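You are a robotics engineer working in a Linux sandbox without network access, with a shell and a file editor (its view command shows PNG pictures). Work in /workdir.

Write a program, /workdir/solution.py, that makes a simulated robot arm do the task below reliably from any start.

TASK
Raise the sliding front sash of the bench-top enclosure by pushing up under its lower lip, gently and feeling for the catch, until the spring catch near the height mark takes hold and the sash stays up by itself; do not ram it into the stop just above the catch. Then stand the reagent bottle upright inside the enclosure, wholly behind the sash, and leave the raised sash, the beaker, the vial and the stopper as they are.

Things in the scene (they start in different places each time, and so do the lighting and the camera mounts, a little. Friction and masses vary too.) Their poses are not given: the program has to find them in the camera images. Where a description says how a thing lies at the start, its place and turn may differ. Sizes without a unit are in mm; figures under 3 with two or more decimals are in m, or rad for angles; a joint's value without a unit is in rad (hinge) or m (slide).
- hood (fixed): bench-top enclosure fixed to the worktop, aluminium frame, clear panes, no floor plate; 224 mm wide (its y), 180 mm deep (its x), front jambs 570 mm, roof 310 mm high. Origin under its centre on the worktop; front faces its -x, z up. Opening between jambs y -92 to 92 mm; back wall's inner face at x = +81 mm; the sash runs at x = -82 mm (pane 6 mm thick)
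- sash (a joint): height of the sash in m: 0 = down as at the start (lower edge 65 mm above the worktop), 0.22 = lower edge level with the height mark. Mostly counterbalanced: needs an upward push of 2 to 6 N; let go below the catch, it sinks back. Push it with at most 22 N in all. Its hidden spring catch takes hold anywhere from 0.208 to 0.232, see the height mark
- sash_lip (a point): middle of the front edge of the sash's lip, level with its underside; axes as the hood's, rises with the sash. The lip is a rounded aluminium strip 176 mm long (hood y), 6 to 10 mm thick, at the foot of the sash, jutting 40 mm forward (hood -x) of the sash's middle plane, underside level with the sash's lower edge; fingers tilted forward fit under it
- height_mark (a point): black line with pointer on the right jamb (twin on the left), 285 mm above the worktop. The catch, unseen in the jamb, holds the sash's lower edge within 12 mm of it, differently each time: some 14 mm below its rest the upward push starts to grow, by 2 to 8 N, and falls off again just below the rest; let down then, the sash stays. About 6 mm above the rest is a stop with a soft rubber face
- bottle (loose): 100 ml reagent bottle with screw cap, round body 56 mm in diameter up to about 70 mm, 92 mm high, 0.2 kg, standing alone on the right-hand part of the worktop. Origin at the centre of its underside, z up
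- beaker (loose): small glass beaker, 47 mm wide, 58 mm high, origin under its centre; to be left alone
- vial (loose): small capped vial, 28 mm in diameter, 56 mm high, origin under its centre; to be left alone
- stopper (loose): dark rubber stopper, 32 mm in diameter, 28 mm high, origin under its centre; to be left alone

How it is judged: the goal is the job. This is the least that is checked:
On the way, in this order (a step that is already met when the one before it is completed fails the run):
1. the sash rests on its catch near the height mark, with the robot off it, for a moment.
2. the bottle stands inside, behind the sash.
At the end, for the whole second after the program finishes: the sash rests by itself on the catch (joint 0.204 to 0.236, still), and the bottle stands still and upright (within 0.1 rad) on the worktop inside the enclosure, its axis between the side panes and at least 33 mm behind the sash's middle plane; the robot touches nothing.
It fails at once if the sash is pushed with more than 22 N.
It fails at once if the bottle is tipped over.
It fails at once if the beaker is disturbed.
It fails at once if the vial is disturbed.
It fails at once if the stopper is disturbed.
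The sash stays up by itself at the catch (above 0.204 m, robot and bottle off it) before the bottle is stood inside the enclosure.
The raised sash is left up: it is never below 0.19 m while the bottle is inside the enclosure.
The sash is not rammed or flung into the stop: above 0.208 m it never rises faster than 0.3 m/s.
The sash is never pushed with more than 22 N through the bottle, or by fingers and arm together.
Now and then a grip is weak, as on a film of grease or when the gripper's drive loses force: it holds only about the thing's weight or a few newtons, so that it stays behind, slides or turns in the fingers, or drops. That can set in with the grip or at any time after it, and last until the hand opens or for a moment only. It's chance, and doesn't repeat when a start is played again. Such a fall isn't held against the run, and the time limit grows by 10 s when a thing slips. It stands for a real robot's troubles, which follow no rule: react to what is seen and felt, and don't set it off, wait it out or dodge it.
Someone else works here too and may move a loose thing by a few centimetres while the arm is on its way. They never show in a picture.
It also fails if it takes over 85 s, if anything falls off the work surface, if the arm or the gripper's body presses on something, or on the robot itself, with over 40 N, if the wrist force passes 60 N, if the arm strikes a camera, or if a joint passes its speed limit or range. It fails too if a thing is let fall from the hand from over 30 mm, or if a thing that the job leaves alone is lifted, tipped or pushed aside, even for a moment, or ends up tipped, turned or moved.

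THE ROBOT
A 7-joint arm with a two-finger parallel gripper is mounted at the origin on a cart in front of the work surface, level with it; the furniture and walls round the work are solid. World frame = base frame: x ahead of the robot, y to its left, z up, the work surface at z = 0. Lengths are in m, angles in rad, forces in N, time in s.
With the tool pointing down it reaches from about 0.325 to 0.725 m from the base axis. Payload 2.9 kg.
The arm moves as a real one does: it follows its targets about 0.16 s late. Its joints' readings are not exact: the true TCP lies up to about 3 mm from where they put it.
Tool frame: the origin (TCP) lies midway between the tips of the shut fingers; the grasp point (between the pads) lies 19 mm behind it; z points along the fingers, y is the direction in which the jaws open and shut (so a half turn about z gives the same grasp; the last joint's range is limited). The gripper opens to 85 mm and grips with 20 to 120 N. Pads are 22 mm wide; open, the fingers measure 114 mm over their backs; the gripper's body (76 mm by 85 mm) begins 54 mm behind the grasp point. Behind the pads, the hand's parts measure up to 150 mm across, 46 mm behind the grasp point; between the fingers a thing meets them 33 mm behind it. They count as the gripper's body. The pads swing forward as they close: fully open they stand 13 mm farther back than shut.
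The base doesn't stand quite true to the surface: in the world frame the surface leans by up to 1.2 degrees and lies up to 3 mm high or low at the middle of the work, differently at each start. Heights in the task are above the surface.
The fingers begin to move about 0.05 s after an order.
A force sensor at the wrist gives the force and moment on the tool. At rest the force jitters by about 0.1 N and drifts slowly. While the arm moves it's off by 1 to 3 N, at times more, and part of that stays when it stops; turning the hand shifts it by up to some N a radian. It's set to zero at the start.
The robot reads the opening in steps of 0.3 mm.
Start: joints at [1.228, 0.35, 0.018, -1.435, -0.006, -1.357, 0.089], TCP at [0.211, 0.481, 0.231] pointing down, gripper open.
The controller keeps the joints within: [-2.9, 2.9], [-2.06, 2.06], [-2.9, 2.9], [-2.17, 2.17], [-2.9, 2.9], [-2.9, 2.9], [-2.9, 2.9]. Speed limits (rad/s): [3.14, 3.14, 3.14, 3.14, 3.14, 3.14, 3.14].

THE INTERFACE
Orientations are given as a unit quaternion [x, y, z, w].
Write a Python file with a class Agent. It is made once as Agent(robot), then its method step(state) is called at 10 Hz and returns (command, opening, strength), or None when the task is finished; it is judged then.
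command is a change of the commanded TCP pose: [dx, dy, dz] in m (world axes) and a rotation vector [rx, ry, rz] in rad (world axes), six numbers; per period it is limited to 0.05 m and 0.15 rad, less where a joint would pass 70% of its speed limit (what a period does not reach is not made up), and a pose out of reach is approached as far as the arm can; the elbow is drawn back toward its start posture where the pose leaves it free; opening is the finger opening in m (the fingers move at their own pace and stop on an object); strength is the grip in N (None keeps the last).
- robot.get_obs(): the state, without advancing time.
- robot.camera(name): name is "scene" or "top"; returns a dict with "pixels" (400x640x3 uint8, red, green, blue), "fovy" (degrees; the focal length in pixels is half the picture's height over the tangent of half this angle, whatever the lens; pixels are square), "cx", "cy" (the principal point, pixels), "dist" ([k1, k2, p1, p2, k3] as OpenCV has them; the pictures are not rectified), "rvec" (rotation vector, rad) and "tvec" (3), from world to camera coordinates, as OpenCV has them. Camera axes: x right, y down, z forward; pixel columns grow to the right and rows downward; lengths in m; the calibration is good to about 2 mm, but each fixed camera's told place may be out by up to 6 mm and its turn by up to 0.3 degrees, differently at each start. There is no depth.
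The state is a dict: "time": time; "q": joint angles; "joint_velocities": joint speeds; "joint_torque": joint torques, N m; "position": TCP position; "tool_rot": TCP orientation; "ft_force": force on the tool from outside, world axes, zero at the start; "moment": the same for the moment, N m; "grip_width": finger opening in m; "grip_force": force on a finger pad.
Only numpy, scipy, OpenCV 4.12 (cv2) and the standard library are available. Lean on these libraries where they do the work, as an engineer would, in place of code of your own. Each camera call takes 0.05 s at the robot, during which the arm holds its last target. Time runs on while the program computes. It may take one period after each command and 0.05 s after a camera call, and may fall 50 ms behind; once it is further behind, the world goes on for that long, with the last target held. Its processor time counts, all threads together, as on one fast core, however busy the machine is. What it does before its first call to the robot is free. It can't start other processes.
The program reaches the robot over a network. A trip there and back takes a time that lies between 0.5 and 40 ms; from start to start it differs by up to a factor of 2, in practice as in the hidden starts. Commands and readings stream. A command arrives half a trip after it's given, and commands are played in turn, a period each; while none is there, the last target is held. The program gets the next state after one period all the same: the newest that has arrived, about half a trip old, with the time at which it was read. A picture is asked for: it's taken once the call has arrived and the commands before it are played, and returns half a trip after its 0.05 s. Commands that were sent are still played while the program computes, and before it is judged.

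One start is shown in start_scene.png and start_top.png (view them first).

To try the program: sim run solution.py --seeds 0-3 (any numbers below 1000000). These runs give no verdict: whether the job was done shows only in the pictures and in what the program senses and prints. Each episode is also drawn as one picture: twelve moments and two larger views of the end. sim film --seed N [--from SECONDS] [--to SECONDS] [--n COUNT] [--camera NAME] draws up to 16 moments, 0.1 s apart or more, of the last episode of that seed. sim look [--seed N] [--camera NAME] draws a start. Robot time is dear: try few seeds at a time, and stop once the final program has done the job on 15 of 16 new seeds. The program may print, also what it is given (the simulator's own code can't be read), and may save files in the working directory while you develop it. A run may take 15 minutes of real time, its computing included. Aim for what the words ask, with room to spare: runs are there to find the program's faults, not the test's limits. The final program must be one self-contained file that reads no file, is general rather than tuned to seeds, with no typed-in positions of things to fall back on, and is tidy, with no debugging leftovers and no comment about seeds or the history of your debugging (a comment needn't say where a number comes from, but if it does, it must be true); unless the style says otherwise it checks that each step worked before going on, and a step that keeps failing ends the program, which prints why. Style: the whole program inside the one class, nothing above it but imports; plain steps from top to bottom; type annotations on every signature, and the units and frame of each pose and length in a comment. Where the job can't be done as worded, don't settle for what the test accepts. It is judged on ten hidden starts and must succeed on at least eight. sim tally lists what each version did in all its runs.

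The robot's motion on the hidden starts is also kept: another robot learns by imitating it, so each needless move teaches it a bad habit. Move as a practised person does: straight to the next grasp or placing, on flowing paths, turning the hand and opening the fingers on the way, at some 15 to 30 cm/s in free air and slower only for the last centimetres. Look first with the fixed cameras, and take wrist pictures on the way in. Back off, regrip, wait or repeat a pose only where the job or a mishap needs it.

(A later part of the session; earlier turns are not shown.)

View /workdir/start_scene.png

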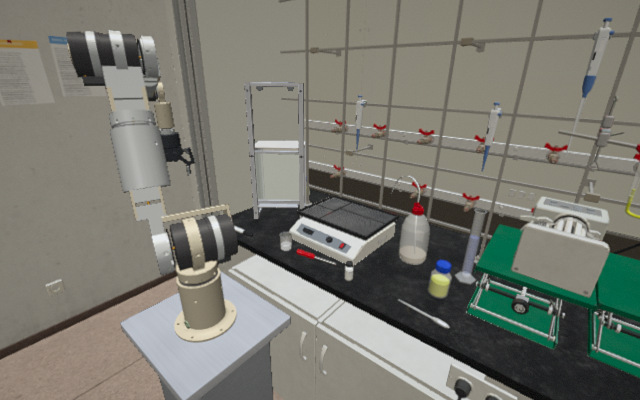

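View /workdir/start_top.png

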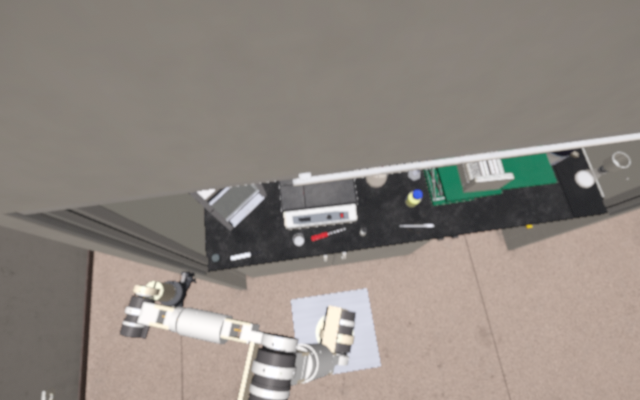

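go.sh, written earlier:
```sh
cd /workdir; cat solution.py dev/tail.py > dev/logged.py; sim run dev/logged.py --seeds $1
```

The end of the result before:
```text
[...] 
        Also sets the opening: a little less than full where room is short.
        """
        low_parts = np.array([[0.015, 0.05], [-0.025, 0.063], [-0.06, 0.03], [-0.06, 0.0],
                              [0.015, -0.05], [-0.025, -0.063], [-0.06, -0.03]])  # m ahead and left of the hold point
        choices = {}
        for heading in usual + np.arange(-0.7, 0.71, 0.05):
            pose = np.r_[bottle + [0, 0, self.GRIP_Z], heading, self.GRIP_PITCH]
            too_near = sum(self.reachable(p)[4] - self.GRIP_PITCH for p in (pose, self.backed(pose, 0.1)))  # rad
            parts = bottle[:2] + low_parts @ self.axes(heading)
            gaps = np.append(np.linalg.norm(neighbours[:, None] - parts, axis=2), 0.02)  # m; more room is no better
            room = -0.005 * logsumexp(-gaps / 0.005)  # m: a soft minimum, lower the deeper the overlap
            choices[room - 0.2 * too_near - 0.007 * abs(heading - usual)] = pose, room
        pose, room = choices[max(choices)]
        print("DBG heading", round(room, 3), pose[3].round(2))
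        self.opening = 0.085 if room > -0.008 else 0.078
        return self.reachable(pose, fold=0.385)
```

```bash
cd /workdir; cat -n solution.py | sed -n 1,330p
```

```bash
cd /workdir; cat -n solution.py | sed -n 331,700p; ls dev; cat dev/p8.py dev/go.sh dev/tail.py
```

```text
     1	from itertools import product
     2	from typing import Any, Callable, Generator, Iterator, Optional
     3	
     4	import cv2
     5	import numpy as np
     6	from scipy import ndimage
     7	from scipy.interpolate import BSpline
     8	from scipy.optimize import least_squares
     9	from scipy.spatial.transform import Rotation
    10	from scipy.special import logsumexp
    11	
    12	
    13	class Agent:
    14	    """Raises the enclosure's sash onto its catch, then stands the bottle inside.
    15	
    16	    Units are m, rad, s and N. Positions are in the world frame unless a comment says otherwise.
    17	    A "pose" is [x, y, z, heading, pitch]: the hold point between the pads (m, world), the turn
    18	    of the fingers about world z and their tilt below the horizontal (rad). The jaws stay level.
    19	    """
    20	
    21	    PERIOD = 0.1  # s
    22	    HOLD = 0.017  # m from the hold point to the TCP, along the fingers
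    23	    SHOULDER = np.array([0.0, 0.0, 0.228])  # m, world
    24	    HAND = 0.296  # m from the wrist joint to the hold point
    25	    LIP_X = -0.122  # m, hood frame: front edge of the lip
    26	    LIP_Z = 0.065  # m, hood frame: underside of the lip with the sash down
    27	    GRIP_Z = 0.056  # m, bottle frame: where the hold point meets the bottle's axis
    28	    GRIP_PITCH = 0.80  # rad: flat enough to pass under the raised lip
    29	    # m, bottle frame: height on the axis at which each colour's centre appears in each view
    30	    SPOT_Z = {("top", "cap"): 0.108, ("scene", "cap"): 0.090, ("top", "liquid"): 0.0, ("scene", "liquid"): 0.025}
    31	
    32	    def __init__(self, robot: Any) -> None:
    33	        self.robot = robot
    34	        self.state: dict = {}
    35	        self.forces: list = []  # N, world axes: all wrist readings so far
    36	        self.opening = 0.085  # m, ordered finger opening
    37	        self.steps = self.job()
    38	
    39	    def step(self, state: dict) -> Optional[tuple]:
    40	        self.state = state
    41	        self.forces.append(state["ft_force"])
    42	        try:
    43	            return next(self.steps, None)
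    44	        except RuntimeError as reason:
    45	            print("Stopped:", reason)
    46	            return None
    47	
    48	    # ------------------------------------------------------------------ the job
    49	
    50	    def job(self) -> Iterator[tuple]:
    51	        self.start_motion()
    52	        top, first_scene = self.robot.camera("top"), self.robot.camera("scene")
    53	        self.hood = self.find_hood(top, first_scene)
    54	
    55	        # 1. Raise the sash onto its catch.
    56	        for depth in (0.0, 0.006, 0.012):  # m, hood x: deeper after each slip
    57	            yield from self.lift_sash(depth)
    58	            yield from self.latch_sash()
    59	            top, scene = self.robot.camera("top"), self.robot.camera("scene")
    60	            if self.sash_is_up(first_scene, scene):
    61	                break
    62	        else:
    63	            raise RuntimeError("the sash keeps slipping off the fingers")
    64	
    65	        # 2. Fetch the bottle and stand it inside; after a slip, find it and take it again.
    66	        via = [self.hood_pose(-0.175, 0.02, 0.217, -0.07, 1.04), self.hood_pose(-0.175, -0.14, 0.24, -0.16, 1.32),
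    67	               self.swung_pose(0.5, -0.15, 0.223, 0.54, 1.11)]
    68	        bottle = self.find_bottle(top, scene)
    69	        for _ in range(4):
    70	            print("DBG bottle", bottle.round(3))
    71	            if (yield from self.grasp(bottle, self.find_neighbours(bottle, top, scene), via)):
    72	                pick = self.pose
    73	                if (yield from self.carry()):
    74	                    yield from self.set_down()
    75	                else:
    76	                    print("DBG LOST", self.state["time"], self.state["grip_width"], self.felt().round(1))
    77	                    yield from self.save_bottle(pick)
    78	            yield from self.let_go()
    79	
    80	            # 3. Check where the bottle stands, and that the sash is still up.
    81	            top, scene = self.robot.camera("top"), self.robot.camera("scene")
    82	            if not self.sash_is_up(first_scene, scene):
    83	                raise RuntimeError("the sash has come down again")
    84	            bottle = self.find_bottle(top, scene)
    85	            depth, side, _ = self.to_hood(bottle)
    86	            print("DBG end", self.to_hood(bottle).round(3))
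    87	            if depth > -0.045 and abs(side) < 0.08:
    88	                print("Done: the sash is on its catch and the bottle stands behind it.")
    89	                return
    90	            via = [np.r_[self.pose[:2], max(self.pose[2], bottle[2] + 0.17), self.pose[3:]]]
    91	        raise RuntimeError("the bottle keeps slipping from the hand")
    92	
    93	    def lift_sash(self, deeper: float) -> Iterator[tuple]:
    94	        """Scoops the shut fingers under the lip, `deeper` (m, hood x) than usual, and lifts it to below the catch."""
    95	        self.opening = 0.0
    96	        yield from self.follow([self.lip_pose(-0.08, 0.07, 1.35), self.lip_pose(-0.065, -0.025),
    97	                                self.lip_pose(-0.025, -0.036), self.lip_pose(deeper - 0.008, -0.034)], end_speed=0.04)
    98	        # Slanting up and in until the lip is felt hooks it about equally deep wherever it really is.
    99	        self.tare()
   100	        slant = [self.lip_pose(deeper + 0.011, height) for height in (-0.018, -0.015, 0.015)]
   101	        yield from self.follow(slant, speed=0.04, end_speed=0.04, trim=False,
   102	                               until=lambda: np.hypot(self.felt()[0], self.felt()[2]) > 1.7)
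   103	        depth, _, start = self.to_hood(self.held_at()) - [self.LIP_X, 0, self.LIP_Z]  # m from the lip's edge
   104	        depth = min(depth + 0.003, self.to_hood(self.pose[:3])[0] - self.LIP_X)
   105	        print("DBG contact", round(start, 4), round(depth, 4), self.felt().round(1), self.pose[4].round(2))
   106	        rises = np.linspace(0.012, 0.178, 8)  # m of sash travel
   107	        if (yield from self.follow([self.lip_pose(depth, min(start, 0.0) + rise) for rise in rises], speed=0.15,
   108	                                   end_speed=0.02, until=lambda: np.linalg.norm(self.felt()) > 18,
   109	                                   trim=False, yielding=True)):
   110	            raise RuntimeError("the sash sticks below the catch")
   111	
   112	    def latch_sash(self) -> Iterator[tuple]:
   113	        """Feels the sash over its catch and lets it down; a caught sash leaves the fingers."""
   114	        for _ in range(3):
   115	            weight = yield from self.feel_for_catch()
   116	            yield from self.follow([self.shifted([-0.007, 0, -0.012])], speed=0.05, trim=False)
   117	            yield from self.wait(0.3)
   118	            print("DBG release", weight, self.felt().round(1))
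   119	            if -self.felt()[2] < max(1.2, 0.5 * weight):
   120	                return
   121	            yield from self.follow([self.shifted([0.005, 0, 0.004])], speed=0.03, trim=False)
   122	        raise RuntimeError("the catch does not take hold")
   123	
   124	    def feel_for_catch(self) -> Generator[tuple, None, float]:
   125	        """Rises slowly until the push has grown and fallen off, or the stop is met. Returns the sash's weight (N)."""
   126	        pushes = [-self.felt()[2]] * 2  # N
   127	        beyond = 0  # periods since the push fell off
   128	        while beyond < 2 and self.to_hood(self.pose[:3])[2] < self.LIP_Z + 0.26:
   129	            force = self.felt()
   130	            pushes.append(-force[2])
   131	            smooth = np.convolve(pushes, [0.5, 0.5], "valid")
   132	            growth = smooth - np.minimum.accumulate(smooth)
   133	            peak = growth.argmax()
   134	            if beyond or (growth[peak] > 1.5 and smooth[-1] < smooth[peak] - 0.6 * growth[peak]):
   135	                beyond += 1
   136	            spare = 20.0 - np.linalg.norm(force)  # N
   137	            if spare < 0:
   138	                break
   139	            rise = 0.001 if beyond else np.clip(0.00015 * spare, 0.0004, 0.002)  # m
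   140	            yield self.order(self.shifted(self.give() + [0, 0, rise]), trim=False)
   141	        print("DBG catch", beyond, " ".join("%.1f" % p for p in pushes), self.to_hood(self.held_at()).round(4))
   142	        return float(np.percentile(pushes, 25))
   143	
   144	    def grasp(self, bottle: np.ndarray, neighbours: np.ndarray, via: list) -> Generator[tuple, None, bool]:
   145	        """Takes the bottle (m, world) by its body, looking again on the way in. True if it is firmly in the hand."""
   146	        self.opening = 0.085
   147	        if self.at_hood(bottle):
   148	            target = self.reachable(np.r_[bottle + [0, 0, self.GRIP_Z], self.hood[3], self.GRIP_PITCH], fold=0.385)
   149	        else:
   150	            target = self.choose_grasp(bottle, neighbours, np.arctan2(bottle[1], bottle[0]) + 0.7)
   151	        yield from self.follow(via + [self.reachable(self.backed(target, d), fold=0.385) for d in (0.16, 0.09)],
   152	                               end_speed=0.1)
   153	        now = self.look_again(bottle)
   154	        if np.linalg.norm(now - bottle) > 0.008 and not self.at_hood(now):
   155	            target = self.choose_grasp(now, neighbours, target[3])
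   156	        target[:2] = now[:2]
   157	        self.tare()
   158	        yield from self.follow([self.backed(target, 0.08), self.backed(target, 0.04), target], speed=[0.14, 0.12, 0.08],
   159	                               until=lambda: np.linalg.norm(self.felt()) > 10)
   160	        yield from self.wait(0.1)
   161	        self.opening = 0.0
   162	        yield from self.wait(0.4)
   163	        print("DBG grip", self.state["grip_width"], self.state["grip_force"])
   164	        return self.holding() and self.state["grip_force"] > 15
   165	
   166	    def carry(self) -> Generator[tuple, None, bool]:
   167	        """Carries the bottle over the bench and in under the lip. False if it slips or strikes something."""
   168	        start = self.pose
   169	        reach, bearing = np.hypot(*start[:2]), np.arctan2(start[1], start[0])
   170	        if self.at_hood(start[:3]):
   171	            route = [start + [0, 0, 0.03, 0, 0]]
   172	            speeds = [0.12]
   173	        else:
   174	            across = [self.swung_pose(0.53, -0.1, 0.195, 0.15), self.hood_pose(-0.16, -0.14, 0.21, 0.3)]
   175	            route = [np.r_[start[:2], max(0.13, start[2] + 0.05), start[3:]],
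   176	                     self.swung_pose(min(reach, 0.55), bearing, max(0.195, start[2] + 0.06), start[3] - bearing),
   177	                     *[pose for pose in across if np.arctan2(pose[1], pose[0]) > bearing + 0.1],
   178	                     self.hood_pose(-0.134, 0.025, 0.143, 0.55)]
   179	            speeds = [0.24] * len(route)
   180	        route += [self.hood_pose(-0.056, 0, 0.09, 0.08), self.hood_pose(-0.022, 0, 0.09), self.hood_pose(-0.022, 0, 0.08)]
   181	        stopped = yield from self.follow(
   182	            route, speed=speeds + [0.14, 0.08, 0.04], end_speed=0.04,
   183	            until=lambda: not self.holding() or (np.linalg.norm(self.felt()) > 9
   184	                                                 and np.linalg.norm(self.held_at() - start[:3]) > 0.015))
   185	        return not stopped
   186	
   187	    def set_down(self) -> Iterator[tuple]:
   188	        """Lowers the hand until the worktop takes the bottle's weight, most slowly where that is expected."""
   189	        self.tare()
   190	        for height, speed in ((0.010, 0.035), (-0.02, 0.015)):  # m above the expected touch, m/s
   191	            below = np.r_[self.pose[:2], min(self.pose[2], self.hood[2] + self.GRIP_Z + height), self.pose[3:]]
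   192	            if (yield from self.follow([below], speed=speed, end_speed=0.015, trim=False,
   193	                                       until=lambda: self.felt()[2] > 1.8 or self.state["grip_width"] < 0.03)):
   194	                print("DBG down", self.to_hood(self.held_at()).round(4))
   195	                yield self.order(self.shifted([0, 0, 0.25 * speed]), trim=False)  # take back what the lag would add
   196	                return
   197	        raise RuntimeError("the bottle did not meet the worktop")
   198	
   199	    def save_bottle(self, pick: np.ndarray) -> Iterator[tuple]:
   200	        """If the bottle still hangs in the fingers, stands it down: at the hood if there, else at the pick pose."""
   201	        if np.linalg.norm(self.felt()) > 9:  # ease off what was struck
   202	            yield self.order(np.r_[self.held_at() + 0.0003 * (self.state["ft_force"] - self.zero), self.pose[3:]], trim=False)
   203	        yield from self.wait(0.3)
   204	        if self.state["grip_width"] > 0.03 and not self.at_hood(self.pose[:3]):
   205	            above = [self.reachable(np.r_[pose[:2], 0.23, pose[3:]]) for pose in (self.pose, pick)]
   206	            route = above if np.linalg.norm(self.pose[:2] - pick[:2]) > 0.04 else []
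   207	            yield from self.follow(route + [np.r_[pick[:2], min(self.pose[2], pick[2] + 0.06), pick[3:]]], speed=0.18,
   208	                                   end_speed=0.03, until=lambda: self.state["grip_width"] < 0.03)
   209	        if self.state["grip_width"] > 0.03:
   210	            yield from self.set_down()
   211	
   212	    def let_go(self) -> Iterator[tuple]:
   213	        """Opens the fingers and draws them back clear of the bottle."""
   214	        self.opening = 0.074
   215	        yield from self.wait(0.2 if self.holding() else 0.5)
   216	        if self.at_hood(self.pose[:3]):
   217	            depth, side, height = self.to_hood(self.pose[:3])
   218	            route = [self.hood_pose(depth - 0.058, side, height + 0.044, self.pose[3] - self.hood[3], self.pose[4]),
   219	                     self.hood_pose(min(-0.165, depth - 0.08), 0, max(0.175, height + 0.05))]
   220	        else:
   221	            route = [self.backed(self.pose, 0.06), self.reachable(self.backed(self.pose, 0.14))]
   222	        yield from self.follow(route, speed=0.2)
   223	
   224	    # ------------------------------------------------------------------ poses and readings
   225	
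   226	    def hood_pose(self, x: float, y: float, z: float, turn: float = 0.0, pitch: float = GRIP_PITCH) -> np.ndarray:
   227	        """Pose at x, y, z (m, hood frame), headed `turn` (rad) left of the hood's x."""
   228	        return self.reachable(np.r_[self.from_hood(self.hood, np.array([x, y, z])), self.hood[3] + turn, pitch])
   229	
   230	    def swung_pose(self, reach: float, bearing: float, z: float, turn: float, pitch: float = GRIP_PITCH) -> np.ndarray:
   231	        """Pose at a reach (m), bearing (rad) and height (m) from the base, headed `turn` (rad) left of the bearing."""
   232	        return self.reachable(np.array([reach * np.cos(bearing), reach * np.sin(bearing), z, bearing + turn, pitch]))
   233	
   234	    def lip_pose(self, ahead: float, height: float, pitch: float = 0.58) -> np.ndarray:
   235	        """Pose `ahead` (m, hood x) of the lip's edge and `height` (m) above the lip's start.
   236	
   237	        It lies a little to the left, turned to the right, with the arm folded up: so the fingers lie flattest.
   238	        """
   239	        at = self.from_hood(self.hood, np.array([self.LIP_X + ahead, 0.02, self.LIP_Z + height]))
   240	        return self.reachable(np.r_[at, self.hood[3] - 0.21, pitch], fold=0.385)
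   241	
   242	    def shifted(self, shift: list) -> np.ndarray:
   243	        """The planned pose moved by `shift` (m, hood axes)."""
   244	        return self.pose + np.r_[Rotation.from_rotvec([0, 0, self.hood[3]]).apply(shift), 0, 0]
   245	
   246	    def backed(self, pose: np.ndarray, distance: float) -> np.ndarray:
   247	        """The pose drawn back along the fingers by `distance` (m)."""
   248	        return pose - np.r_[self.turn_of(pose).apply([0, 0, distance]), 0, 0]
   249	
   250	    def held_at(self) -> np.ndarray:
   251	        """Measured hold point (m, world)."""
   252	        return self.state["position"] - Rotation.from_quat(self.state["tool_rot"]).apply([0, 0, self.HOLD])
   253	
   254	    def to_hood(self, point: np.ndarray) -> np.ndarray:
   255	        """A point (m, world) in the hood frame."""
   256	        return Rotation.from_rotvec([0, 0, -self.hood[3]]).apply(point - self.hood[:3])
   257	
   258	    def at_hood(self, point: np.ndarray) -> bool:
   259	        """Whether a point (m, world) lies inside the hood or just before its opening."""
   260	        depth, side, _ = self.to_hood(point)
   261	        return -0.2 < depth < 0.08 and abs(side) < 0.08
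   262	
   263	    def holding(self) -> bool:
   264	        """Whether the fingers stand as far apart as the bottle's body is wide."""
   265	        return 0.047 < self.state["grip_width"] < 0.062
   266	
   267	    def give(self) -> np.ndarray:
   268	        """One period's shift (m, hood axes) that keeps the fingers from wedging against the lip."""
   269	        force = self.felt()
   270	        return np.clip(0.0001 * np.array([force[0] + 2.5, force[1], 0]), -0.0005, [0, 0.0005, 0])
   271	
   272	    def tare(self) -> None:
   273	        self.zero = np.median(self.forces[-3:], axis=0)
   274	
   275	    def felt(self) -> np.ndarray:
   276	        """Force on the tool since the last tare (N, hood axes)."""
   277	        return Rotation.from_rotvec([0, 0, -self.hood[3]]).apply(self.state["ft_force"] - self.zero)
   278	
   279	    # ------------------------------------------------------------------ motion
   280	
   281	    def start_motion(self) -> None:
   282	        """Takes the arm's present pose as the planned and the commanded one."""
   283	        self.sent_tcp = self.state["position"].copy()  # m, world: sum of all commands
   284	        self.sent_turn = Rotation.from_quat(self.state["tool_rot"])
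   285	        jaws, fingers = self.sent_turn.as_matrix().T[1:]
   286	        self.pose = np.r_[self.sent_tcp - self.HOLD * fingers, np.arctan2(jaws[0], -jaws[1]), np.pi / 2]
   287	        self.speed = 0.0  # m/s along the planned path
   288	        self.error = np.zeros(6)  # m, rad, world axes: latest tracking error
   289	        self.trail = [np.r_[self.state["time"], self.sent_tcp, self.sent_turn.as_quat()]]
   290	
   291	    @staticmethod
   292	    def turn_of(pose: np.ndarray) -> Rotation:
   293	        """Tool orientation (world) of a pose."""
   294	        return Rotation.from_euler("ZYZ", [pose[3], np.pi / 2 + pose[4], np.pi])
   295	
   296	    def reachable(self, pose: np.ndarray, fold: float = 0.403) -> np.ndarray:
   297	        """The pose, pitched down as needed to keep the wrist `fold` (m) from the shoulder: the elbow's range ends there."""
   298	        arm = pose[:3] - self.SHOULDER  # m, world
   299	        along = arm[0] * np.cos(pose[3]) + arm[1] * np.sin(pose[3])
   300	        cosine = (arm @ arm + self.HAND ** 2 - fold ** 2) / (2 * self.HAND * np.hypot(along, arm[2]))
   301	        if cosine >= 1:
   302	            return pose
   303	        return np.r_[pose[:4], max(pose[4], np.arccos(cosine) - np.arctan2(arm[2], along))]
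   304	
   305	    def tracking_error(self) -> np.ndarray:
   306	        """Target less reading (m, rad, world axes), for the likely lag that explains the reading best."""
   307	        trail = np.array(self.trail[-8:])
   308	        times = self.state["time"] - np.linspace(0.11, 0.2, 7)
   309	        due = np.array([np.interp(times, trail[:, 0], column) for column in trail.T[1:]]).T
   310	        turns = Rotation.from_quat(due[:, 3:]) * Rotation.from_quat(self.state["tool_rot"]).inv()
   311	        errors = np.c_[due[:, :3] - self.state["position"], turns.as_rotvec()]
   312	        return errors[np.linalg.norm(errors[:, :3], axis=1).argmin()]
   313	
   314	    def order(self, pose: np.ndarray, trim: bool = True) -> tuple:
   315	        """One period's command to a pose; `trim` also takes out part of the tracking error, for free air only."""
   316	        turn = self.turn_of(pose)
   317	        tcp = pose[:3] + turn.apply([0, 0, self.HOLD])
   318	        command = np.r_[tcp - self.sent_tcp, (turn * self.sent_turn.inv()).as_rotvec()]
   319	        now = self.state["time"]
   320	        if now > self.trail[-1][0] + 0.01:
   321	            self.trail.append(np.r_[now, self.trail[-1][1:]])
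   322	        self.error = self.tracking_error()
   323	        if trim:
   324	            command += 0.08 * self.error
   325	        quat = turn.as_quat()
   326	        self.trail.append(np.r_[now + self.PERIOD, tcp, np.copysign(1, quat @ self.trail[-1][4:]) * quat])
   327	        self.pose, self.sent_tcp, self.sent_turn = pose, tcp, turn
   328	        return command, self.opening, 60.0
   329	
   330	    def follow(self, poses: list, speed: float | list = 0.28, end_speed: float = 0.0,
```

```text
   331	               until: Callable[[], bool] = lambda: False, trim: bool = True,
   332	               yielding: bool = False) -> Generator[tuple, None, bool]:
   333	        """Moves on a smooth curve past the poses to the last. True if `until` ended it early.
   334	
   335	        `speed` (m/s) is the limit for the whole way, or one limit for each pose; `yielding` bends the curve
   336	        away from sideways force.
   337	        """
   338	        corners = np.array([self.pose] + poses)
   339	        degree = min(2, len(poses))
   340	        knots = np.r_[[0] * degree, np.linspace(0, 1, len(corners) - degree + 1), [1] * degree]
   341	        path = BSpline(knots, corners, degree)(np.linspace(0, 1, 120))
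   342	        moves = np.diff(path, axis=0) * [1, 1, 1, 0.25, 0.25]  # m; a turn of 1 rad counts as 0.25 m
   343	        lengths = np.linalg.norm(moves, axis=1) + 1e-9
   344	        along = np.r_[0, np.cumsum(lengths)]
   345	        bend = np.linalg.norm(np.diff(moves / lengths[:, None], axis=0), axis=1) / lengths[1:]  # 1/m
   346	        accel = 0.5  # m/s^2
   347	        limits = np.broadcast_to(speed, len(poses))
   348	        limits = BSpline(knots, np.r_[limits[0], limits], degree)(np.linspace(0, 1, 120))
   349	        limits = np.minimum(limits, np.r_[self.speed, np.sqrt(accel / (bend + 1e-6)), end_speed])
   350	        speeds = np.sqrt(np.min(limits ** 2 + 2 * accel * np.abs(along[:, None] - along), axis=1))
   351	        times = np.r_[0, np.cumsum(2 * lengths / (speeds[1:] + speeds[:-1]))]
   352	        tick = times[-1] / max(1, round(times[-1] / self.PERIOD))  # s of the plan per period
   353	        t = 0.0
   354	        while t < times[-1] - 1e-6:
   355	            if until():
   356	                return True
   357	            t += tick * (0.4 if np.linalg.norm(self.error[:3]) > 0.012 else 1)  # let a lagging arm catch up
   358	            self.speed = np.interp(t, times, speeds)
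   359	            if yielding:
   360	                path += self.shifted(self.give()) - self.pose
   361	            yield self.order(np.array([np.interp(t, times, column) for column in path.T]), trim)
   362	        return False
   363	
   364	    def wait(self, seconds: float) -> Iterator[tuple]:
   365	        self.speed = 0.0
   366	        for _ in range(round(seconds / self.PERIOD)):
   367	            yield self.order(self.pose, trim=False)
   368	
   369	    # ------------------------------------------------------------------ vision
   370	
   371	    @staticmethod
   372	    def project(view: dict, points: np.ndarray) -> np.ndarray:
   373	        """Pixels [column, row] of points (m, world), in an array of the same layout."""
   374	        focal = view["pixels"].shape[0] / 2 / np.tan(np.radians(view["fovy"]) / 2)
   375	        lens = np.array([[focal, 0, view["cx"]], [0, focal, view["cy"]], [0, 0, 1]])
   376	        pixels = cv2.projectPoints(points.reshape(-1, 3), view["rvec"], view["tvec"], lens, view["dist"])[0]
   377	        return pixels.reshape(*points.shape[:-1], 2)
   378	
   379	    @staticmethod
   380	    def sample(image: np.ndarray, pixels: np.ndarray) -> np.ndarray:
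   381	        return ndimage.map_coordinates(image, [pixels[..., 1], pixels[..., 0]], order=1, mode="nearest")
   382	
   383	    @staticmethod
   384	    def grey(view: dict) -> np.ndarray:
   385	        return cv2.cvtColor(view["pixels"], cv2.COLOR_RGB2GRAY).astype(np.float32)
   386	
   387	    @staticmethod
   388	    def from_hood(hood: np.ndarray, points: np.ndarray) -> np.ndarray:
   389	        """Points (m, hood frame) in the world; hood is [x, y, z, yaw] (m, rad, world)."""
   390	        return Rotation.from_rotvec([0, 0, hood[3]]).apply(points) + hood[:3]
   391	
   392	    @staticmethod
   393	    def axes(yaw: float) -> np.ndarray:
   394	        """Rows: the level x and y axes (world) of a frame turned by `yaw` (rad)."""
   395	        return np.array([[np.cos(yaw), np.sin(yaw)], [-np.sin(yaw), np.cos(yaw)]])
   396	
   397	    def lip_candidates(self, top: dict) -> list:
   398	        """Hood poses, best first, at which the top view has a bright strip of the lip's size on dark ground."""
   399	        cell = 0.004  # m
   400	        x, y = np.meshgrid(np.arange(0.3, 0.75, cell), np.arange(-0.6, 0.6, cell), indexing="ij")  # m, world: the reach
   401	        plan = self.sample(self.grey(top), self.project(top, np.dstack([x, y, np.full_like(x, self.LIP_Z)])))
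   402	        # Probes in m from the lip's middle, hood axes. Its right-hand end counts less: a cabinet may hide it.
   403	        bright = [(depth, side) for depth in (0.009, 0.019) for side in (0.0, 0.038, 0.076)]
   404	        dark = [(-0.012, -0.015), (-0.012, 0.02), (-0.012, 0.055), (0.0, 0.104)]
   405	        end = [(0.009, -0.076), (0.004, -0.1)]
   406	        found = []
   407	        for yaw in np.arange(-1.0, 1.01, 0.05):
   408	            shifts = np.array(bright + dark + end) @ self.axes(yaw) / cell
   409	            probes = [cv2.warpAffine(plan, np.array([[1, 0, -dy], [0, 1, -dx]]), plan.shape[::-1],
   410	                                     borderMode=cv2.BORDER_REPLICATE) for dx, dy in shifts]
   411	            score = (np.min(probes[:len(bright)], axis=0) - np.max(probes[len(bright):-2], axis=0)
   412	                     + 0.3 * (probes[-2] - probes[-1]))
   413	            best = np.unravel_index(score.argmax(), score.shape)
   414	            found.append((score[best], [*([x[best], y[best]] - self.LIP_X * self.axes(yaw)[0]), 0.0, yaw]))
   415	        return [np.array(hood) for _, hood in sorted(found, reverse=True)[:25]]
   416	
   417	    def find_edge(self, view: dict, hood: np.ndarray, points: np.ndarray, along: list, outward: list) -> tuple:
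   418	        """Pixels and image normals of the bright-to-dark edge near points (m, hood frame, as are the directions).
   419	
   420	        The normal is zero where no dark ground shows before the lip, so that hidden stretches don't count.
   421	        """
   422	        pixels, further, outside = (self.project(view, self.from_hood(hood, points + 0.001 * np.array(shift)))
   423	                                    for shift in ([0, 0, 0], along, outward))
   424	        normals = (further - pixels)[:, ::-1] * [1, -1]
   425	        normals *= np.sign(np.sum((outside - pixels) * normals, axis=1, keepdims=True))
   426	        normals /= np.linalg.norm(normals, axis=1, keepdims=True)
   427	        grey = self.grey(view)
   428	        offsets = np.arange(-5, 5.01, 0.125)  # pixels
   429	        profile = self.sample(grey, pixels[:, None] + offsets[:, None] * normals[:, None])
   430	        slope = ndimage.gaussian_filter1d(profile, 6, axis=1, order=1, mode="nearest")
   431	        before = points * [0, 1.1, 0] + [-0.135, 0, 0.045]  # m, hood frame
   432	        shows = self.sample(grey, self.project(view, self.from_hood(hood, before))) < 0.5 * profile.max(axis=1)
   433	        return pixels + offsets[slope.argmin(axis=1), None] * normals, normals * shows[:, None]
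   434	
   435	    def find_marks(self, scene: dict, expected: np.ndarray) -> tuple:
   436	        """Pixels of the two height marks near the expected pixels, and the contrast of the fainter."""
   437	        grey = cv2.GaussianBlur(self.grey(scene), (0, 0), sigmaX=0.9, sigmaY=0.5)
   438	        shifts = np.dstack(np.meshgrid(*[np.arange(-6, 6.1, 0.25)] * 2))  # pixels
   439	        above, centre, below = (self.sample(grey, expected[:, None, None] + shifts + [0, rows]) for rows in (-2.5, 0, 2.5))
   440	        response = np.minimum(above, below) - centre  # a mark is darker than the jamb on both sides of it
   441	        both = ndimage.maximum_filter(response, (1, 5, 9)).min(axis=0)
   442	        shifts = shifts.reshape(-1, 2)
   443	        near = np.abs(shifts - shifts[both.argmax()]).max(axis=1) < 2.5
   444	        return expected + shifts[(response.reshape(2, -1) * near).argmax(axis=1)], both.max()
   445	
   446	    def fit_hood(self, top: dict, scene: dict, guess: np.ndarray) -> tuple:
   447	        """Hood pose fitted to the lip's edges and the height marks near a guess, and its misfit (pixels)."""
   448	        marks = np.array([[-0.092, 0.102, 0.285], [-0.092, -0.102, 0.285]])  # m, hood frame
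   449	        seen_marks, contrast = self.find_marks(scene, self.project(scene, self.from_hood(guess, marks)))
   450	        if contrast < 20:
   451	            return guess, np.inf
   452	        edges = [  # view, points (m, hood frame), direction along the edge, outward direction, weight
   453	            (top, np.linspace([-0.121, -0.07, 0.068], [-0.121, 0.07, 0.068], 8), [0, 1, 0], [-1, 0, 0], 0.7),
   454	            (scene, np.linspace([-0.12, -0.06, 0.065], [-0.12, 0.03, 0.065], 6), [0, 1, 0], [0, 0, -1], 0.7),
   455	            (top, np.array([[-0.11, 0.087, 0.07]]), [1, 0, 0], [0, 1, 0], 1.0),
   456	            (top, np.array([[-0.11, -0.087, 0.07]]), [1, 0, 0], [0, -1, 0], 1.0)]
   457	        seen = [self.find_edge(view, guess, points, along, outward) for view, points, along, outward, _ in edges]
   458	        if any(normals.any(axis=1).sum() < 3 for _, normals in seen[:2]):  # the lip's front must show in both views
   459	            return guess, np.inf
   460	
   461	        def misfit(hood: np.ndarray) -> np.ndarray:
   462	            parts = [weight * np.sum((self.project(view, self.from_hood(hood, points)) - pixels) * normals, axis=1)
   463	                     for (view, points, _, _, weight), (pixels, normals) in zip(edges, seen)]
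   464	            parts.append(0.5 * (self.project(scene, self.from_hood(hood, marks)) - seen_marks).ravel())
   465	            return np.concatenate(parts + [[hood[2] / 0.007]])  # the worktop lies near z = 0
   466	
   467	        fit = least_squares(misfit, guess, x_scale=[0.01, 0.01, 0.01, 0.1], loss="soft_l1")
   468	        return fit.x, np.std(fit.fun)
   469	
   470	    def find_hood(self, top: dict, scene: dict) -> np.ndarray:
   471	        """Hood pose [x, y, z, yaw] (m, rad, world): the first candidate that both views bear out."""
   472	        for guess in self.lip_candidates(top):
   473	            hood, misfit = self.fit_hood(top, scene, guess)
   474	            if misfit < 2.0:
   475	                hood, misfit = self.fit_hood(top, scene, hood)
   476	                if misfit < 1.2:
   477	                    print("DBG hood", hood.round(3), round(misfit, 2))
   478	                    return hood
   479	        raise RuntimeError("the enclosure's lip and height marks were not found")
   480	
   481	    def sash_is_up(self, before: dict, now: dict) -> bool:
   482	        """Whether the sash's top now covers what was bare background high between the jambs."""
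   483	        y, z = np.meshgrid(np.linspace(-0.06, 0.06, 9), np.arange(0.48, 0.54, 0.003))  # m, hood frame
   484	        points = self.from_hood(self.hood, np.c_[np.full(y.size, -0.085), y.ravel(), z.ravel()])
   485	        change = cv2.absdiff(now["pixels"], before["pixels"]).max(axis=2).astype(np.float32)
   486	        return np.median(self.sample(change, self.project(now, points)).reshape(y.shape), axis=1).max() > 7
   487	
   488	    def spots(self, view: dict, part: str) -> list:
   489	        """Centre (pixels) and area (pixels) of each patch in the colour of the "cap" or the "liquid"."""
   490	        red, green, blue = cv2.split(view["pixels"].astype(np.float32))
   491	        if part == "cap":
   492	            mask = blue - np.maximum(red, green) > 0.25 * (blue + 30)
   493	        else:
   494	            mask = np.minimum(red, green) - blue - 1.5 * np.abs(red - green) > 0.16 * (green + 30)
   495	        _, _, stats, centres = cv2.connectedComponentsWithStats(mask.astype(np.uint8))
   496	        return [(centre, area) for centre, area in zip(centres[1:], stats[1:, cv2.CC_STAT_AREA]) if 25 < area < 600]
   497	
   498	    def whole_cap(self, view: dict, area: float, at: np.ndarray) -> bool:
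   499	        """Whether a patch of `area` pixels is as large as an unhidden cap at `at` (m, world)."""
   500	        right = Rotation.from_rotvec(view["rvec"]).as_matrix()[0]
   501	        pixels = self.project(view, np.array([at, at + 0.001 * right]))
   502	        return 1100 < area / np.sum((pixels[1] - pixels[0]) ** 2) < 2000  # mm^2
   503	
   504	    def liquid_bias(self, scene: dict, bottle: np.ndarray) -> Optional[np.ndarray]:
   505	        """Pixels from the liquid to its expected place in a bottle standing at `bottle` (m, world); None if not there."""
   506	        expected = self.project(scene, bottle + [0, 0, self.SPOT_Z["scene", "liquid"]])
   507	        return next((expected - centre for centre, _ in self.spots(scene, "liquid")
   508	                     if np.linalg.norm(expected - centre) < 6.5), None)
   509	
   510	    def slide_to(self, view: dict, point: np.ndarray, pixel: np.ndarray) -> np.ndarray:
   511	        """The level shift (m, world) that brings a point (m, world) onto a pixel."""
   512	        return np.r_[least_squares(lambda shift: self.project(view, point + np.r_[shift, 0]) - pixel,
   513	                                   [0, 0], method="lm").x, 0]
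   514	
   515	    def find_bottle(self, top: dict, scene: dict) -> np.ndarray:
   516	        """Centre of the standing bottle's underside (m, world). Notes by how many pixels each view is out."""
   517	        caps = [centre for centre, _ in self.spots(scene, "cap")]
   518	        cap_up = [0, 0, self.SPOT_Z["scene", "cap"]]
   519	        for aside in caps:  # the hood hides its own floor from above, but that floor's height is known
   520	            bottle = self.hood[:3] + self.slide_to(scene, self.hood[:3] + cap_up, aside)
   521	            self.top_bias, self.scene_bias = None, self.liquid_bias(scene, bottle)
   522	            if self.at_hood(bottle) and self.scene_bias is not None:
   523	                return bottle
   524	        for part in ("cap", "liquid"):  # triangulate; from above, the cap may be hidden
   525	            for (above, area), aside in product(self.spots(top, part), caps):
   526	                fit = least_squares(lambda at: np.r_[self.project(top, at + [0, 0, self.SPOT_Z["top", part]]) - above,
   527	                                                     self.project(scene, at + cap_up) - aside],
   528	                                    self.hood[:3], method="lm")
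   529	                bottle = fit.x * [1, 1, 0.7 if fit.x[2] < 0.025 else 1]  # the worktop is known to lie near z = 0
   530	                self.top_bias = self.project(top, bottle + [0, 0, self.SPOT_Z["top", part]]) - above
   531	                self.scene_bias = self.liquid_bias(scene, bottle)
   532	                if (np.linalg.norm(fit.fun) < 4.5 and fit.x[2] > -0.03 and self.scene_bias is not None
   533	                        and (part == "liquid" or self.whole_cap(top, area, bottle + cap_up))):
   534	                    return bottle
   535	        raise RuntimeError("no standing bottle is to be seen")
   536	
   537	    def look_again(self, bottle: np.ndarray) -> np.ndarray:
   538	        """The bottle's place (m, world) now: by its cap from above or, if that is hidden, by its liquid from aside."""
   539	        for name, part, bias in (("top", "cap", self.top_bias), ("scene", "liquid", self.scene_bias)):
   540	            if bias is None:
   541	                continue
   542	            view = self.robot.camera(name)
   543	            point = bottle + [0, 0, self.SPOT_Z[name, part]]
   544	            for centre, area in sorted(self.spots(view, part), key=lambda spot: -spot[1]):
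   545	                shift = self.slide_to(view, point, centre + bias)
   546	                if np.linalg.norm(shift) < 0.1 and (part == "liquid" or self.whole_cap(view, area, point)):
   547	                    print("DBG again", name, shift.round(4), area)
   548	                    return bottle + shift
   549	        return bottle
   550	
   551	    def find_neighbours(self, bottle: np.ndarray, top: dict, scene: dict) -> np.ndarray:
   552	        """Places [x, y] (m, world) round the bottle that are taken at the fingertips' height."""
   553	        around = np.dstack(np.meshgrid(*[np.arange(-0.16, 0.16, 0.004)] * 2)).reshape(-1, 2)  # m from the bottle
   554	        taken = np.linalg.norm(around, axis=1) > 0.045
   555	        points = bottle + np.c_[around, np.full(len(around), 0.035)]
   556	        for view in (top, scene):  # free air shows the dark worktop in at least one view
   557	            shade = self.sample(self.grey(view), self.project(view, points))
   558	            taken &= shade > np.percentile(shade, 25) + 22
   559	        eye = -Rotation.from_rotvec(scene["rvec"]).inv().apply(scene["tvec"])  # m, world
   560	        sight = (bottle - eye)[:2] / np.linalg.norm((bottle - eye)[:2])
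   561	        taken &= (around @ sight > 0) | (np.abs(around @ [-sight[1], sight[0]]) > 0.035)  # there the bottle itself shows
   562	        return points[taken, :2]
   563	
   564	    def choose_grasp(self, bottle: np.ndarray, neighbours: np.ndarray, usual: float) -> np.ndarray:
   565	        """Grasp pose for the bottle (m, world): in reach, clear of its neighbours, headed near `usual` (rad, world).
   566	
   567	        Also sets the opening: a little less than full where room is short.
   568	        """
   569	        low_parts = np.array([[0.015, 0.05], [-0.025, 0.063], [-0.06, 0.03], [-0.06, 0.0],
   570	                              [0.015, -0.05], [-0.025, -0.063], [-0.06, -0.03]])  # m ahead and left of the hold point
   571	        choices = {}
   572	        for heading in usual + np.arange(-0.7, 0.71, 0.05):
   573	            pose = np.r_[bottle + [0, 0, self.GRIP_Z], heading, self.GRIP_PITCH]
   574	            too_near = sum(self.reachable(p)[4] - self.GRIP_PITCH for p in (pose, self.backed(pose, 0.1)))  # rad
   575	            parts = bottle[:2] + low_parts @ self.axes(heading)
   576	            gaps = np.append(np.linalg.norm(neighbours[:, None] - parts, axis=2), 0.02)  # m; more room is no better
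   577	            room = -0.005 * logsumexp(-gaps / 0.005)  # m: a soft minimum, lower the deeper the overlap
   578	            choices[room - 0.2 * too_near - 0.007 * abs(heading - usual)] = pose, room
   579	        pose, room = choices[max(choices)]
   580	        print("DBG heading", round(room, 3), pose[3].round(2))
   581	        self.opening = 0.085 if room > -0.008 else 0.078
   582	        return self.reachable(pose, fold=0.385)
bottles.npy
cal.py
fit.py
fit2.py
go.sh
grab.py
hoods.npy
inj.sh
inject.py
injected.py
kin.py
logged.py
off.py
opt.py
p1.py
p2.py
p3.py
p4.py
p5.py
p6.py
p7.py
p8.py
p9.py
peaks.py
show.py
tail.py
v.py
import sys;sys.path.insert(0,'/workdir')
from v import *
import solution,time
from solution import Agent
np.set_printoptions(precision=3,suppress=True,linewidth=200)
M=[];solution.print=lambda *a:M.append(a[-1]) if a[0]=="DBG hood" else 0
S={}
for f in glob.glob('../data/p_*.pkl'):
    P=pickle.load(open(f,'rb'));S['%.4f'%P[1][2]['tvec'][0]]=(P[0][2],P[1][2])
for i in range(16): d=load(i);S['%.4f'%d['scene'][0]['tvec'][0]]=(d['top'][0],d['scene'][0])
a=Agent(None);E=[];X=[];res={c:[] for c in(.02,.0,-.015,-.03)};bres=[];T=[]
for k,(top,sc) in S.items():
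    t=time.process_time();h=a.hood=a.find_hood(top,sc);T.append(time.process_time()-t);end=a.from_hood(h,np.array([-.122,-.088,.07]));X.append(end[0])
    xs=np.arange(.75,.5,-.002);g=a.sample(a.grey(top),a.project(top,np.c_[xs,0*xs+.175,0*xs+.07]));E.append(xs[np.argmax(np.abs(g-g[0])>20)])
    def cover(x0,z):
        poly=a.project(top,np.array([[x0,.6,z],[x0,-.6,z],[.9,-.6,z],[.9,.6,z]]));im=top['pixels'].copy();cv2.fillPoly(im,[poly.round().astype(np.int32)],[int(v) for v in im[60,300]]);return dict(top,pixels=im)
    for c in res:
        try: e=a.find_hood(cover(end[0]+c,.07),sc);res[c].append(np.linalg.norm(a.from_hood(e,np.array([-.122,0,0]))-a.from_hood(h,np.array([-.122,0,0])))*1e3)
        except RuntimeError: res[c].append(99)
    b=a.find_bottle(top,sc);r=[]
    for c in(.015,.005,-.01,-.025):
        try: r.append(np.linalg.norm(a.find_bottle(cover(b[0]+c,.09),sc)-b)*1e3)
        except RuntimeError: r.append(99)
    bres.append(r)
print(len(S),'cpu',max(T),'\nedge',np.sort(E),'\nend',np.sort(X))
for c in res: print(c,np.sort(res[c]).round().astype(int))
print(np.sort(bres,0).T.round().astype(int))
print(np.sort(M[::5]),max(M))
cd /workdir; cat solution.py dev/tail.py > dev/logged.py; sim run dev/logged.py --seeds $1


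import pickle as _pk
_A = Agent
class _Rob:
    def __init__(s, r, ag): s.r=r; s.ag=ag; s.pics=[]
    def camera(s, n):
        c=s.r.camera(n); s.pics.append((n,s.ag.state.get('time'),c)); return c
    def get_obs(s): return s.r.get_obs()
class Agent(_A):
    def __init__(self, robot):
        self._r=_Rob(robot,self); self._log=[]; super().__init__(self._r)
    def step(self, s):
        c=super().step(s)
        g=self.steps; nm=[]
        while g is not None and g.gi_frame is not None: nm.append('%s:%d'%(g.gi_code.co_name,g.gi_frame.f_lineno)); g=g.gi_yieldfrom
        self._log.append(dict(s=s,c=c,pose=self.pose.copy(),err=getattr(self,'error',None),at=nm))
        if c is None or len(self._log)%10==0:
            key='%.5f'%[p for p in self._r.pics if p[0]=='scene'][0][2]['tvec'][0]
            if c is None: print('KEY',key)
            with open('/workdir/data/r_%s.pkl'%key,'wb') as f: _pk.dump(dict(log=self._log,hood=getattr(self,'hood',None)),f)
            if c is None:
                with open('/workdir/data/p_%s.pkl'%key,'wb') as f: _pk.dump(self._r.pics,f)
        return c
```

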